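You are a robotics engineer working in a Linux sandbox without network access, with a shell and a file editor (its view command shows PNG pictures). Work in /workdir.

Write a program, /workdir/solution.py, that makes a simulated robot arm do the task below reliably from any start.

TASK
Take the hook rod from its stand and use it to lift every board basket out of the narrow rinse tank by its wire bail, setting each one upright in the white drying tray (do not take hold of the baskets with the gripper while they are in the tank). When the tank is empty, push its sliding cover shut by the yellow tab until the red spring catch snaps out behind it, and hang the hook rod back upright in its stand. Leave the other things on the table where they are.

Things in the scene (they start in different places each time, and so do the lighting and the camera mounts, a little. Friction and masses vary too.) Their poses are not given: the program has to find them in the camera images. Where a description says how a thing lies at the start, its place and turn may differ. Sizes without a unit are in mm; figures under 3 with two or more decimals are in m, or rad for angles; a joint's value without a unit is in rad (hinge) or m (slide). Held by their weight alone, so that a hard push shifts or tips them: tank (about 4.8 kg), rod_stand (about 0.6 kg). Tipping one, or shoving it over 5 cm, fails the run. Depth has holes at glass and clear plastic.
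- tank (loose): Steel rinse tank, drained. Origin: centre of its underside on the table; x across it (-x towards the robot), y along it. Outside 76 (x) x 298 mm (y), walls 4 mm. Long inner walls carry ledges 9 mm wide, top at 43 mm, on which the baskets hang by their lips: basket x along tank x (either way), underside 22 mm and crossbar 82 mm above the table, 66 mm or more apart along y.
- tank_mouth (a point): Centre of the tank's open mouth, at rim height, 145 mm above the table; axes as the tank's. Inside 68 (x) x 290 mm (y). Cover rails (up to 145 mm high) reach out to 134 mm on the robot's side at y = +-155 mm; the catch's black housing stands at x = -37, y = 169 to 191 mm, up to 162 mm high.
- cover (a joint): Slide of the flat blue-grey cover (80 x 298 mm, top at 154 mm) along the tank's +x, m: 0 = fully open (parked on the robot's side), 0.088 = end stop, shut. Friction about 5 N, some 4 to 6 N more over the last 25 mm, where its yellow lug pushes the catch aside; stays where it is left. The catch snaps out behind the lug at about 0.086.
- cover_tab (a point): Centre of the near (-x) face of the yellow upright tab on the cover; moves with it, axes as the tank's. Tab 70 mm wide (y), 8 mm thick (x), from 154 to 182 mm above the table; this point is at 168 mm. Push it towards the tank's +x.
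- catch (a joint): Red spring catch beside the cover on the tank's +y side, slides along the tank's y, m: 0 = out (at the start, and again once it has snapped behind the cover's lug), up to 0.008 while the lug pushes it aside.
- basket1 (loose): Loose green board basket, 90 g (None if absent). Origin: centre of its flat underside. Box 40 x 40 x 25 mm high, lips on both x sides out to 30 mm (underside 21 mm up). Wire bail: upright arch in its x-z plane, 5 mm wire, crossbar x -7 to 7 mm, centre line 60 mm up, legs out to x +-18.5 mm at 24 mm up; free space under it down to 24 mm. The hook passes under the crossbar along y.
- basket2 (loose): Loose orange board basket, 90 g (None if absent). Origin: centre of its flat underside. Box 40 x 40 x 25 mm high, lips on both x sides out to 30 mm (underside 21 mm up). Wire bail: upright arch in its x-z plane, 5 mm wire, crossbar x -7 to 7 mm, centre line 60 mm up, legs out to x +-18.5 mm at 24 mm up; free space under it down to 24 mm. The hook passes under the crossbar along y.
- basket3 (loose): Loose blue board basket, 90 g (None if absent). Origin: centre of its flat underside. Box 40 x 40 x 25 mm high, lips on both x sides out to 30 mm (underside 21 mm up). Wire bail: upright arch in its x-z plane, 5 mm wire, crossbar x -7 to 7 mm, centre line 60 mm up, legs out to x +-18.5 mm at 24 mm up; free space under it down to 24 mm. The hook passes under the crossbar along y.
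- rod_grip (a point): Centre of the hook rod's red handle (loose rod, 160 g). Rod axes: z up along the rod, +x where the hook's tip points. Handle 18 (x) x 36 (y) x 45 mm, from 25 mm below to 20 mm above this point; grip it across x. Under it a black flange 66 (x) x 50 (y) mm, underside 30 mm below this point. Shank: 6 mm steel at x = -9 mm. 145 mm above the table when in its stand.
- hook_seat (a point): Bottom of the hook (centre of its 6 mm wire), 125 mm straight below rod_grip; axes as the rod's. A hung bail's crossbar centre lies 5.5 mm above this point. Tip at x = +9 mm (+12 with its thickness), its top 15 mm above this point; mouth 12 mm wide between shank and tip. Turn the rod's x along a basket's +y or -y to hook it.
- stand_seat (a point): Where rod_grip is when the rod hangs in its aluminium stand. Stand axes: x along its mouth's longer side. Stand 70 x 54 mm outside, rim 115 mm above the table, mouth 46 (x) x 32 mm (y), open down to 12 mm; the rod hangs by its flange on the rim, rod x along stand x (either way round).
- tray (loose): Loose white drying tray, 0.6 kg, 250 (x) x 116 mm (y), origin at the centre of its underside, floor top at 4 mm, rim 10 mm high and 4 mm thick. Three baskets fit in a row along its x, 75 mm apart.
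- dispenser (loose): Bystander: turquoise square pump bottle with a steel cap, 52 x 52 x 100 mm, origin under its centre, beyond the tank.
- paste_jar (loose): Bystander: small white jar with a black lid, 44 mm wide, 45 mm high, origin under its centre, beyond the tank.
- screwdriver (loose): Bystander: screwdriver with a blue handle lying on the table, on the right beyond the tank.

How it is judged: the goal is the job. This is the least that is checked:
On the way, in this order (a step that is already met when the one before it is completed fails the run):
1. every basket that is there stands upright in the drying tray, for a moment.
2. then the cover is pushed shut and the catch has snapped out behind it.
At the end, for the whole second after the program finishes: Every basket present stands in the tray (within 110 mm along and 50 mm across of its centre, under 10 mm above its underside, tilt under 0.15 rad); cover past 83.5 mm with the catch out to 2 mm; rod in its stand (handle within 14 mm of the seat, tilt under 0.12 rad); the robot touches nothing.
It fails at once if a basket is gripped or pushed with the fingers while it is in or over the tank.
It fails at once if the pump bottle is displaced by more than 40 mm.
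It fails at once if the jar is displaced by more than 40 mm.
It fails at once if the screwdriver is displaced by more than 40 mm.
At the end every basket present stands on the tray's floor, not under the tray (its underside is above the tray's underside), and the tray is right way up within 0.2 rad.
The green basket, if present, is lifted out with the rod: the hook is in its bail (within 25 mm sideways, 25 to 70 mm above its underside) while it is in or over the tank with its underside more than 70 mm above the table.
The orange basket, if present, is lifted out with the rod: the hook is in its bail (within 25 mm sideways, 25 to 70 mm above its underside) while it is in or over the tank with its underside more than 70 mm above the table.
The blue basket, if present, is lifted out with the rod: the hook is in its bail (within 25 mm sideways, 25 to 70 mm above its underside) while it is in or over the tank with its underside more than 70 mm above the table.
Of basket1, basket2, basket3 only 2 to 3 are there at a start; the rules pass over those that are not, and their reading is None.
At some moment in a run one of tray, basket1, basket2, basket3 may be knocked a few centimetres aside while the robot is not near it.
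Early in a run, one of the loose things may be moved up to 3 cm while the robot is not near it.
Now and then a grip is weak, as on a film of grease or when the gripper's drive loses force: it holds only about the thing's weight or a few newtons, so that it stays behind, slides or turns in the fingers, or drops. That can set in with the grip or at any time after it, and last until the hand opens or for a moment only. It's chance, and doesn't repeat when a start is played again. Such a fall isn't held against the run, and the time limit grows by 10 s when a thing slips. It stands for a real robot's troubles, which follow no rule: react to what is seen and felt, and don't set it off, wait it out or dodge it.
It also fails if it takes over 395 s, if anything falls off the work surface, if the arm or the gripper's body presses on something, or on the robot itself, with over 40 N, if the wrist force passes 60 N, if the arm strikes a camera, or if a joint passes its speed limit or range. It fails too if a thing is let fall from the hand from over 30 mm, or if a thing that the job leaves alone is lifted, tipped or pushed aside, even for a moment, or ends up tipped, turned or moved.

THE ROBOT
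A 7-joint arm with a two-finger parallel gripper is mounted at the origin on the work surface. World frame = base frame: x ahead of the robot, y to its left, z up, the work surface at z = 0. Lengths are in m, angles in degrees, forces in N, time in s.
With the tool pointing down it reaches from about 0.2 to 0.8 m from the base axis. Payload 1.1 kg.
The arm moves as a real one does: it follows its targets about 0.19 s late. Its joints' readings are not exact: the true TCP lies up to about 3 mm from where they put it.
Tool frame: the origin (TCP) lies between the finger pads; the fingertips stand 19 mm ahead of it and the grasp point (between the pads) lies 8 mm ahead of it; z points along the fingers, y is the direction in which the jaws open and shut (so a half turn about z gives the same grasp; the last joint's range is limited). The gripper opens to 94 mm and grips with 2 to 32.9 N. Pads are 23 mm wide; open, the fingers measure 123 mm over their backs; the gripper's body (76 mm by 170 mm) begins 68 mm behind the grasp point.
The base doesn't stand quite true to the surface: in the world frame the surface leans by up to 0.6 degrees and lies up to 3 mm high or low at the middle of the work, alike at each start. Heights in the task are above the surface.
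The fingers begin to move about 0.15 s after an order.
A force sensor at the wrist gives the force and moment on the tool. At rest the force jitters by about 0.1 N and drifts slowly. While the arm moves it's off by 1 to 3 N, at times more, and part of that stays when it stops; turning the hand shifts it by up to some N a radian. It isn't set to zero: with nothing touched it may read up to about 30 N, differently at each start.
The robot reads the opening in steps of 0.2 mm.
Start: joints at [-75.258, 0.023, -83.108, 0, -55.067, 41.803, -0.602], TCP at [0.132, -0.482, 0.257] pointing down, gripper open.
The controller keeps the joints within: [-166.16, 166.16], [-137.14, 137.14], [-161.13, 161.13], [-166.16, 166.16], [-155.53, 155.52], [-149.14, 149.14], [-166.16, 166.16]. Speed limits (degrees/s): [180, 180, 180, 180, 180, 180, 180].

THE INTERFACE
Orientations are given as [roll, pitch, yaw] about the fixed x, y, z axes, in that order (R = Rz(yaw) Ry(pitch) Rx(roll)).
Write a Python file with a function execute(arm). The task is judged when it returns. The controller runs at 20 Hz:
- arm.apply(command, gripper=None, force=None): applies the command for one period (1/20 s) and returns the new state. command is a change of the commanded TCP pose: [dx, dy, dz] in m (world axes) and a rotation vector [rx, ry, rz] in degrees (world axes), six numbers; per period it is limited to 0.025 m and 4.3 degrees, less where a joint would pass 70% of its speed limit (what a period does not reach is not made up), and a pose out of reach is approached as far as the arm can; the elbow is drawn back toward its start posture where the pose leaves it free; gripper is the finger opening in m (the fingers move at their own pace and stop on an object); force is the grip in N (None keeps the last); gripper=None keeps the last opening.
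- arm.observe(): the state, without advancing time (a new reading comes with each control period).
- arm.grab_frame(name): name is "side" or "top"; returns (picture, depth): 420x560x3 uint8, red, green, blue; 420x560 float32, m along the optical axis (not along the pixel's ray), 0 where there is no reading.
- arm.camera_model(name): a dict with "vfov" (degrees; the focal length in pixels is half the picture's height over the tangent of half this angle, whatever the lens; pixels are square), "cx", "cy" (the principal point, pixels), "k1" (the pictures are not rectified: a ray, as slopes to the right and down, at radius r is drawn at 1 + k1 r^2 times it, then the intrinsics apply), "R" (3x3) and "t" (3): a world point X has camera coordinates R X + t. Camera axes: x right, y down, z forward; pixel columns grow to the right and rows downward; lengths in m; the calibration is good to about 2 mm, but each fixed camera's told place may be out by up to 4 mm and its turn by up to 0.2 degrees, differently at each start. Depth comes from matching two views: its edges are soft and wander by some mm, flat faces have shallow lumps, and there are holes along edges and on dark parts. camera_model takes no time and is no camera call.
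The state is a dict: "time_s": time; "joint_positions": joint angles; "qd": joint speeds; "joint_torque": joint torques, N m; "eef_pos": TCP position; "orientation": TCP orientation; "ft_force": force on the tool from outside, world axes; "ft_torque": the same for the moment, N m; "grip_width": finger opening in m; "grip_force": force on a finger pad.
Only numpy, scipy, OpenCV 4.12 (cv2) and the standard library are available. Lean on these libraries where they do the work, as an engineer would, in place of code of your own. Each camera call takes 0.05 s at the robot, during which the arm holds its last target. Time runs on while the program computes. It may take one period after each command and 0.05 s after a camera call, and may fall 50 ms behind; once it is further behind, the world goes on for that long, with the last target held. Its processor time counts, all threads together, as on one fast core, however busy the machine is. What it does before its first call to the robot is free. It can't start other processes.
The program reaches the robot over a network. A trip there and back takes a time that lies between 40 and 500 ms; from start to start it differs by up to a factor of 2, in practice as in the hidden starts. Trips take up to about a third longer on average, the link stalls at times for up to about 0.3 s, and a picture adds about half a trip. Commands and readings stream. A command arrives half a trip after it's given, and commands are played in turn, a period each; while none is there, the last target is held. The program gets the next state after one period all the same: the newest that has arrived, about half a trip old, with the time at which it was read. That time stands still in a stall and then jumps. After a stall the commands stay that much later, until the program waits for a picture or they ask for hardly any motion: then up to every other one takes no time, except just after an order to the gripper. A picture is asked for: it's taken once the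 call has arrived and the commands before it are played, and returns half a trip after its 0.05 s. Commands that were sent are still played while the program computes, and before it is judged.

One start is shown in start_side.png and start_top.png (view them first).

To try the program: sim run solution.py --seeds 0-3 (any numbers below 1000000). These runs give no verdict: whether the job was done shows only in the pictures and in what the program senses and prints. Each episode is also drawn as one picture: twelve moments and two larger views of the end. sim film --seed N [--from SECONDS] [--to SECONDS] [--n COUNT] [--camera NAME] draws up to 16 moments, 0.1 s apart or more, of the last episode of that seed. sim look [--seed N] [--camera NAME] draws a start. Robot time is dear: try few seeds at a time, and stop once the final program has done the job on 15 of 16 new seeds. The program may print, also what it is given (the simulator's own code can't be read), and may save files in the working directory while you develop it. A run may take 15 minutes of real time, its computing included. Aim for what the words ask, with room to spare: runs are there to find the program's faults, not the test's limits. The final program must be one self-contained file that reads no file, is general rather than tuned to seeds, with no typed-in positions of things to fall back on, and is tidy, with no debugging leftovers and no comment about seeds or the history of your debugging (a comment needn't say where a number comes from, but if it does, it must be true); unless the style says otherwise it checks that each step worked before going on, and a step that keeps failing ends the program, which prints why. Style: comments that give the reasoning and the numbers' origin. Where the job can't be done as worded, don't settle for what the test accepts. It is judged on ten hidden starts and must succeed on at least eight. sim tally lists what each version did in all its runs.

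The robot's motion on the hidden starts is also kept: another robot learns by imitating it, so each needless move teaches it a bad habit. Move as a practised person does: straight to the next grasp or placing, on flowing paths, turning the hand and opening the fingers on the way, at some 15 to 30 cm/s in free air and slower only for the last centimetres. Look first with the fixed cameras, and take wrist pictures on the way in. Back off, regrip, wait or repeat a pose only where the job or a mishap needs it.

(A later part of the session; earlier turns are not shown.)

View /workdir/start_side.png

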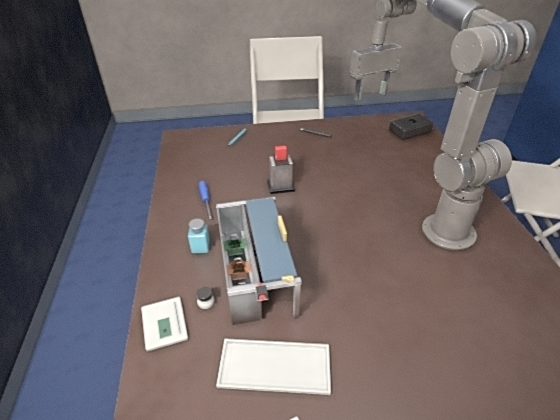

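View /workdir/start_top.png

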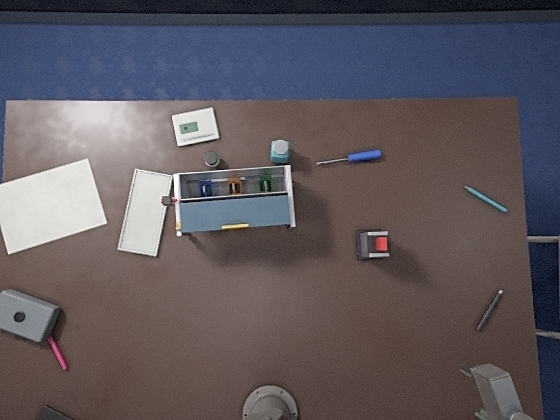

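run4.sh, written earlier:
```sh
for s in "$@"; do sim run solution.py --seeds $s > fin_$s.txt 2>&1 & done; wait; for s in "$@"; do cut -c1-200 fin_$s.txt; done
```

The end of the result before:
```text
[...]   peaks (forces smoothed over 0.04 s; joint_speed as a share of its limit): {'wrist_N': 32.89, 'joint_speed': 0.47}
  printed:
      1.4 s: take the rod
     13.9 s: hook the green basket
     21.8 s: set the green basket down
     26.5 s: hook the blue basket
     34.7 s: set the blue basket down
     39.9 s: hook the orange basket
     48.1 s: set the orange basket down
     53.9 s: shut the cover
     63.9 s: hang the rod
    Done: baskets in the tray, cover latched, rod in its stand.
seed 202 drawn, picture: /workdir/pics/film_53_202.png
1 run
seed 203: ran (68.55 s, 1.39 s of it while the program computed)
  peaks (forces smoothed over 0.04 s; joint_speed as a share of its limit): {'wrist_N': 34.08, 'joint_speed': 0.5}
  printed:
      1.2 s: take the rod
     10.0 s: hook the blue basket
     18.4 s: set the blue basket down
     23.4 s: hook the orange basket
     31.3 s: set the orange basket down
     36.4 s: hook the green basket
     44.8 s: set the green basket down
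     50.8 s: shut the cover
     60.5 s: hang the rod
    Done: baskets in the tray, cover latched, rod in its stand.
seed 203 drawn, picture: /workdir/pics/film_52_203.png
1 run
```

```bash
cd /workdir; cat > ends.py <<'E'
import sys,glob,cv2,numpy as np,re
rows=[]
for s in sys.argv[1:]:
    f=re.search(r'picture: (\S+)',open('fin_%s.txt'%s).read()).group(1)
    im=cv2.imread(f)[675:]; im=im[70:440].copy(); cv2.putText(im,s,(5,25),0,.8,(0,255,255),2); rows.append(im)
cv2.imwrite('pics/ends.png',np.vstack(rows))
E
python3 ends.py 200 201 202 203; sim tally | tail -8
```

View /workdir/pics/ends.png

```text
version 13, exp.py: 4 runs, on seeds 6,8,12,16; peak wrist force 10 N, highest fall 3 mm, largest shift of a thing to be left alone 0 mm
version 14, exp.py: 4 runs, on seeds 100-103; peak wrist force 35 N, highest fall 2 mm, largest shift of a thing to be left alone 0 mm
version 15, exp.py: 2 runs, on seeds 100,102; peak wrist force 34 N, highest fall 1 mm, largest shift of a thing to be left alone 0 mm
version 16, sab_106.py: 1 runs, on seeds 106; peak wrist force 33 N, highest fall 60 mm, largest shift of a thing to be left alone 0 mm
version 17, sab_105.py: 1 runs, on seeds 105; peak wrist force 32 N, highest fall 2 mm, largest shift of a thing to be left alone 0 mm
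version 18, sab_104.py: 1 runs, on seeds 104; peak wrist force 35 N, highest fall 2 mm, largest shift of a thing to be left alone 0 mm
version 19, exp.py: 4 runs, on seeds 107-110; peak wrist force 34 N, highest fall 2 mm, largest shift of a thing to be left alone 0 mm
version 20, solution.py as it stands: 4 runs, on seeds 200-203; peak wrist force 35 N, highest fall 2 mm, largest shift of a thing to be left alone 0 mm
```

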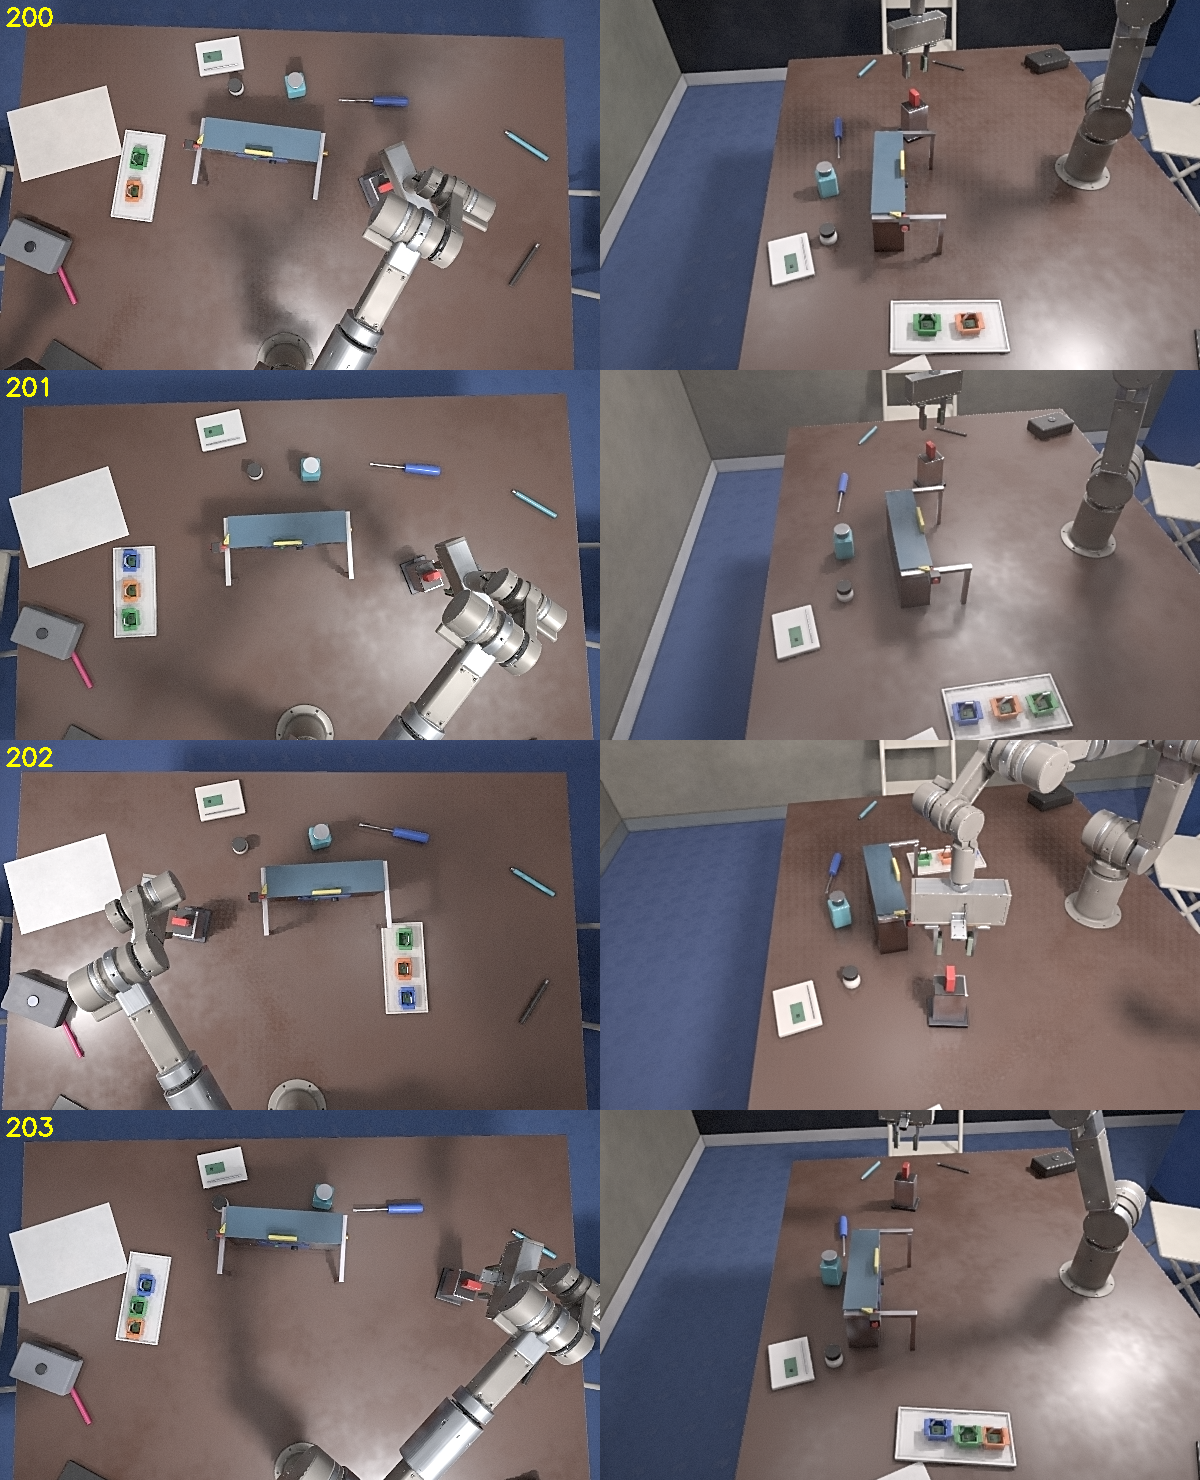

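```bash
cd /workdir; sh run4.sh 204 205 206 207; python3 ends.py 204 205 206 207
```

View /workdir/pics/ends.png

```text
seed 204: ran (55.01 s, 1.07 s of it while the program computed)
  peaks (forces smoothed over 0.04 s; joint_speed as a share of its limit): {'wrist_N': 34.0, 'joint_speed': 0.54}
  printed:
      1.1 s: take the rod
      9.2 s: hook the orange basket
     17.7 s: set the orange basket down
     22.8 s: hook the green basket
     31.2 s: set the green basket down
     37.5 s: shut the cover
     46.9 s: hang the rod
    Done: baskets in the tray, cover latched, rod in its stand.
seed 204 drawn, picture: /workdir/pics/film_58_204.png
1 run
seed 205: ran (54.23 s, 0.87 s of it while the program computed)
  peaks (forces smoothed over 0.04 s; joint_speed as a share of its limit): {'wrist_N': 36.55, 'joint_speed': 0.44}
  printed:
      1.2 s: take the rod
      9.9 s: hook the blue basket
     18.2 s: set the blue basket down
     23.6 s: hook the green basket
     30.5 s: set the green basket down
     36.3 s: shut the cover
     46.0 s: hang the rod
    Done: baskets in the tray, cover latched, rod in its stand.
seed 205 drawn, picture: /workdir/pics/film_56_205.png
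1 run
seed 206: ran (70.79 s, 1.38 s of it while the program computed)
  peaks (forces smoothed over 0.04 s; joint_speed as a share of its limit): {'wrist_N': 33.61, 'joint_speed': 0.42}
  printed:
      1.2 s: take the rod
     11.6 s: hook the orange basket
     19.9 s: set the orange basket down
     25.0 s: hook the blue basket
     33.0 s: set the blue basket down
     38.1 s: hook the green basket
     46.8 s: set the green basket down
     52.8 s: shut the cover
     62.6 s: hang the rod
    Done: baskets in the tray, cover latched, rod in its stand.
seed 206 drawn, picture: /workdir/pics/film_55_206.png
1 run
seed 207: ran (64.96 s, 1.3 s of it while the program computed)
  peaks (forces smoothed over 0.04 s; joint_speed as a share of its limit): {'wrist_N': 31.09, 'joint_speed': 0.47}
  printed:
      0.9 s: take the rod
     10.8 s: hook the orange basket
     18.0 s: set the orange basket down
     22.7 s: hook the blue basket
     29.5 s: set the blue basket down
     34.3 s: hook the green basket
     41.9 s: set the green basket down
     47.5 s: shut the cover
     57.1 s: hang the rod
    Done: baskets in the tray, cover latched, rod in its stand.
seed 207 drawn, picture: /workdir/pics/film_57_207.png
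1 run
```

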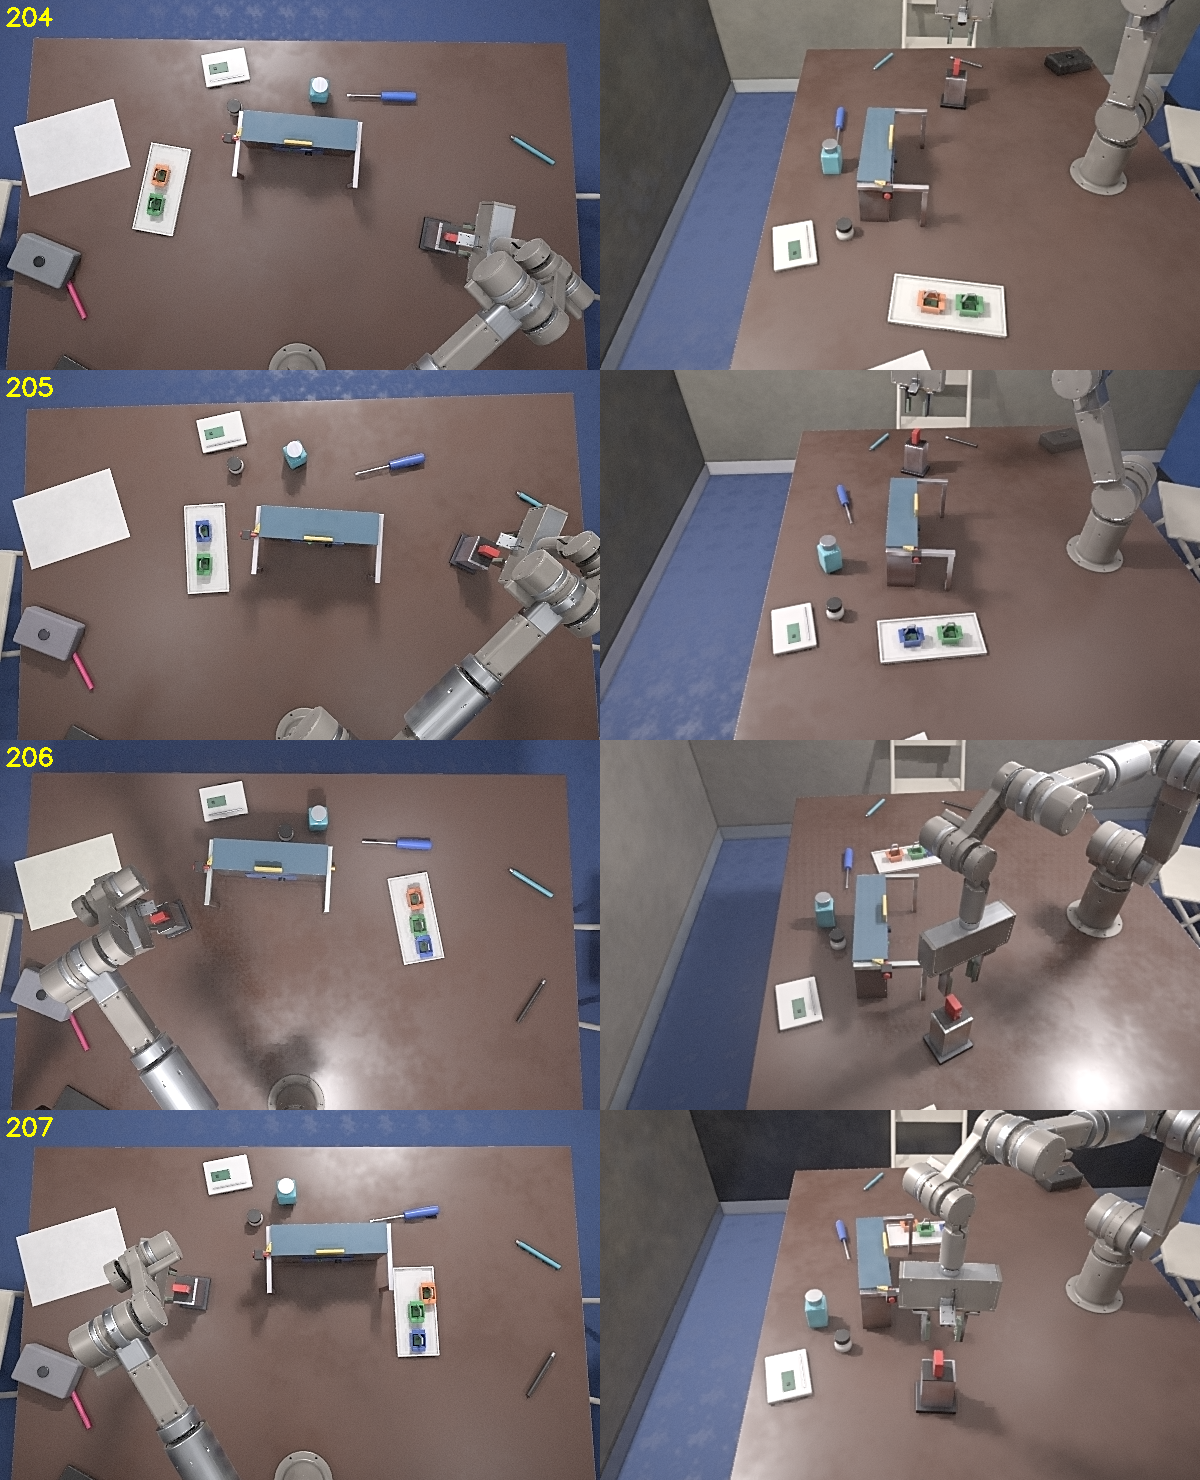

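```bash
cd /workdir; sh run4.sh 208 209 210 211; python3 ends.py 208 209 210 211
```

View /workdir/pics/ends.png

```text
seed 208: ran (70.82 s, 1.35 s of it while the program computed)
  peaks (forces smoothed over 0.04 s; joint_speed as a share of its limit): {'wrist_N': 32.63, 'joint_speed': 0.43}
  printed:
      1.2 s: take the rod
     11.7 s: hook the blue basket
     20.0 s: set the blue basket down
     24.8 s: hook the green basket
     32.6 s: set the green basket down
     38.1 s: hook the orange basket
     47.0 s: set the orange basket down
     53.2 s: shut the cover
     62.7 s: hang the rod
    Done: baskets in the tray, cover latched, rod in its stand.
seed 208 drawn, picture: /workdir/pics/film_61_208.png
1 run
seed 209: ran (67.28 s, 1.22 s of it while the program computed)
  peaks (forces smoothed over 0.04 s; joint_speed as a share of its limit): {'wrist_N': 28.74, 'joint_speed': 0.51}
  printed:
      1.1 s: take the rod
     12.0 s: hook the blue basket
     19.6 s: set the blue basket down
     24.6 s: hook the orange basket
     31.5 s: set the orange basket down
     36.1 s: hook the green basket
     43.6 s: set the green basket down
     49.5 s: shut the cover
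     59.3 s: hang the rod
    Done: baskets in the tray, cover latched, rod in its stand.
seed 209 drawn, picture: /workdir/pics/film_59_209.png
1 run
seed 210: ran (56.24 s, 1.02 s of it while the program computed)
  peaks (forces smoothed over 0.04 s; joint_speed as a share of its limit): {'wrist_N': 33.38, 'joint_speed': 0.35}
  printed:
      1.2 s: take the rod
     12.2 s: hook the green basket
     20.1 s: set the green basket down
     25.0 s: hook the orange basket
     32.8 s: set the orange basket down
     38.5 s: shut the cover
     48.1 s: hang the rod
    Done: baskets in the tray, cover latched, rod in its stand.
seed 210 drawn, picture: /workdir/pics/film_60_210.png
1 run
seed 211: ran (52.58 s, 0.94 s of it while the program computed)
  peaks (forces smoothed over 0.04 s; joint_speed as a share of its limit): {'wrist_N': 32.39, 'joint_speed': 0.45}
  printed:
      1.0 s: take the rod
      8.9 s: hook the green basket
     17.0 s: set the green basket down
     21.8 s: hook the blue basket
     29.8 s: set the blue basket down
     35.5 s: shut the cover
     44.7 s: hang the rod
    Done: baskets in the tray, cover latched, rod in its stand.
seed 211 drawn, picture: /workdir/pics/film_62_211.png
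1 run
```

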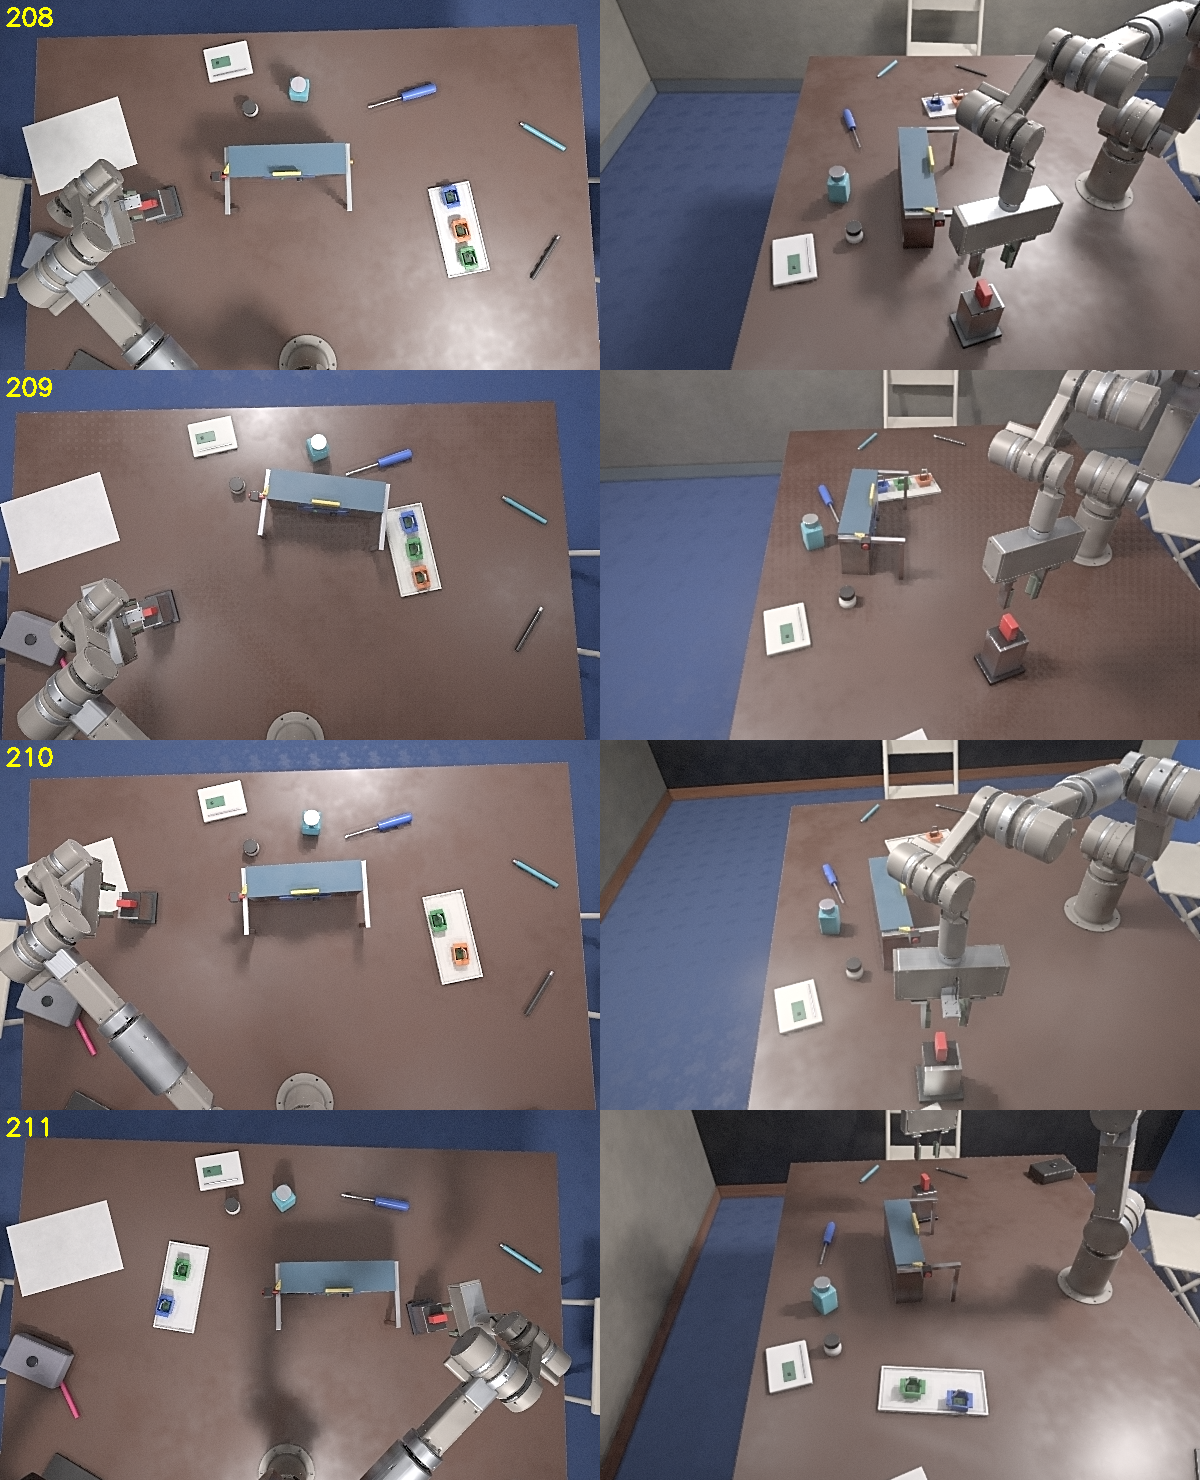

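```bash
cd /workdir; sh run4.sh 212 213 214 215; python3 ends.py 212 213 214 215; sim tally | tail -1; python3 - <<'E'
import cv2,numpy as np
a=cv2.imread('pics/film_62_211.png')[745:]; b=cv2.imread('pics/film_57_207.png')[745:]
z=lambda im,x,y:cv2.resize(im[y-40:y+40,x-50:x+50],None,fx=4,fy=4,interpolation=cv2.INTER_CUBIC)
cv2.imwrite('pics/a.png',np.hstack([z(a,175,190),z(a,945,285),z(b,420,190)]))
E
```

View /workdir/pics/ends.png

View /workdir/pics/a.png

```text
seed 212: ran (55.41 s, 1.0 s of it while the program computed)
  peaks (forces smoothed over 0.04 s; joint_speed as a share of its limit): {'wrist_N': 32.09, 'joint_speed': 0.48}
  printed:
      1.3 s: take the rod
     11.9 s: hook the green basket
     19.7 s: set the green basket down
     24.4 s: hook the orange basket
     31.9 s: set the orange basket down
     37.7 s: shut the cover
     47.3 s: hang the rod
    Done: baskets in the tray, cover latched, rod in its stand.
seed 212 drawn, picture: /workdir/pics/film_64_212.png
1 run
seed 213: ran (49.5 s, 1.07 s of it while the program computed)
  peaks (forces smoothed over 0.04 s; joint_speed as a share of its limit): {'wrist_N': 32.8, 'joint_speed': 0.46}
  printed:
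      0.8 s: take the rod
      8.8 s: hook the green basket
     16.3 s: set the green basket down
     20.9 s: hook the orange basket
     27.5 s: set the orange basket down
     33.0 s: shut the cover
     42.0 s: hang the rod
    Done: baskets in the tray, cover latched, rod in its stand.
seed 213 drawn, picture: /workdir/pics/film_65_213.png
1 run
seed 214: ran (47.68 s, 0.93 s of it while the program computed)
  peaks (forces smoothed over 0.04 s; joint_speed as a share of its limit): {'wrist_N': 4.5, 'joint_speed': 0.44}
  printed:
      1.1 s: take the rod
     12.6 s: hook the green basket
     20.8 s: hook the orange basket
     29.4 s: set the orange basket down
     35.1 s: hook the green basket
    Stopped: the green basket has fallen over or is lost.
seed 214 drawn, picture: /workdir/pics/film_63_214.png
1 run
seed 215: ran (54.92 s, 1.11 s of it while the program computed)
  peaks (forces smoothed over 0.04 s; joint_speed as a share of its limit): {'wrist_N': 33.18, 'joint_speed': 0.39}
  printed:
      1.1 s: take the rod
     11.9 s: hook the blue basket
     18.7 s: set the blue basket down
     23.4 s: hook the green basket
     31.6 s: set the green basket down
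     37.3 s: shut the cover
     46.7 s: hang the rod
    Done: baskets in the tray, cover latched, rod in its stand.
seed 215 drawn, picture: /workdir/pics/film_66_215.png
1 run
version 20, solution.py as it stands: 16 runs, on seeds 200-215; peak wrist force 36 N, highest fall 30 mm, largest shift of a thing to be left alone 0 mm
```

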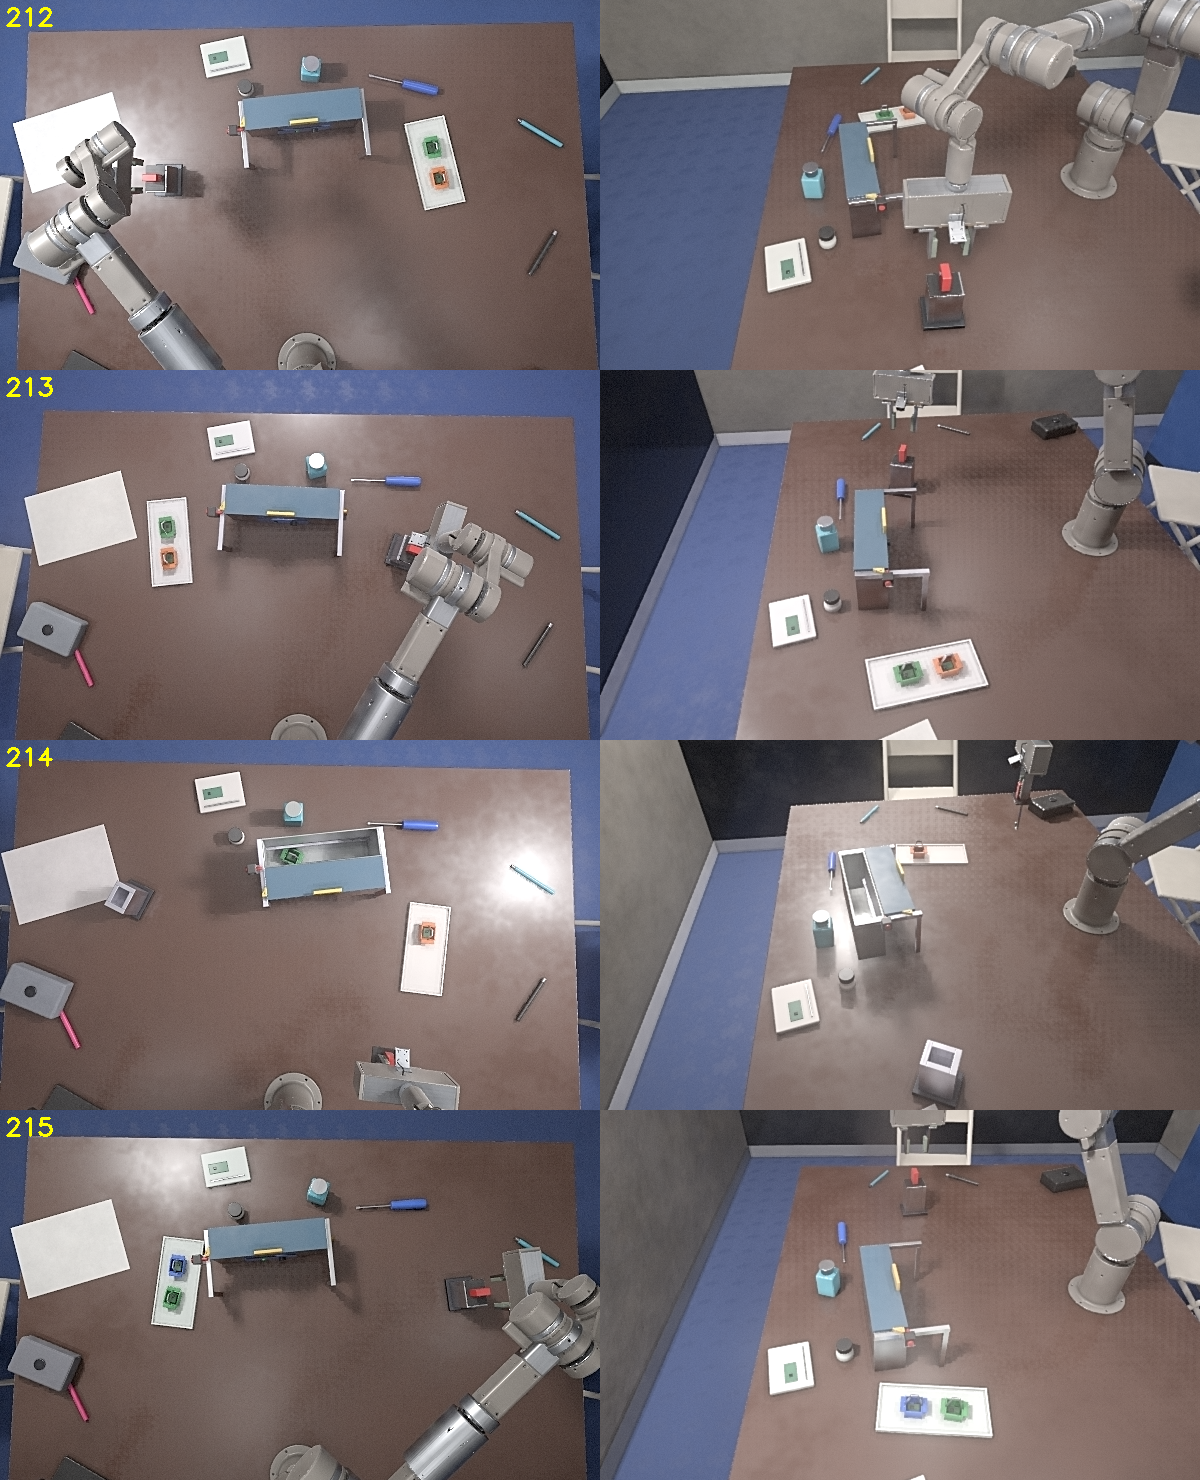

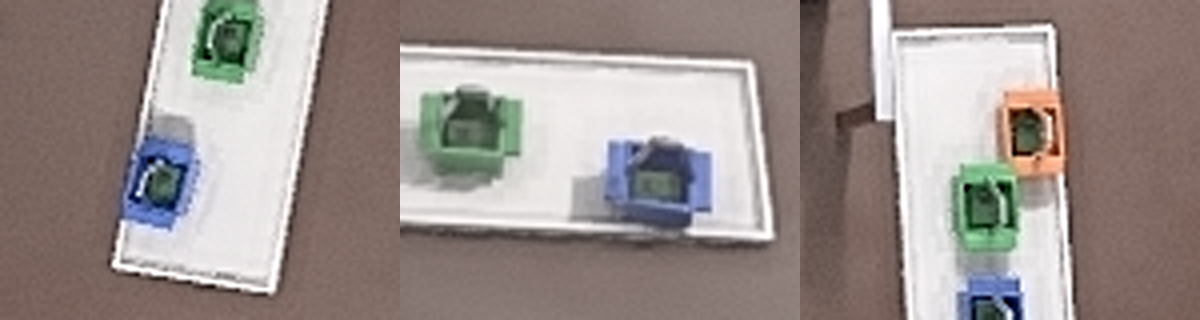

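```bash
cd /workdir; sim film --seed 214 --from 10 --to 21 --n 16 --camera top; for s in 200 204 205 210 211 212 213 214 215; do sim look --seed $s --camera top; done
```

```text
picture: /workdir/pics/part_6_214.png
picture: /workdir/pics/look_1.png
picture: /workdir/pics/look_2.png
picture: /workdir/pics/look_3.png
picture: /workdir/pics/look_4.png
picture: /workdir/pics/look_5.png
picture: /workdir/pics/look_6.png
picture: /workdir/pics/look_7.png
picture: /workdir/pics/look_8.png
picture: /workdir/pics/look_9.png
```

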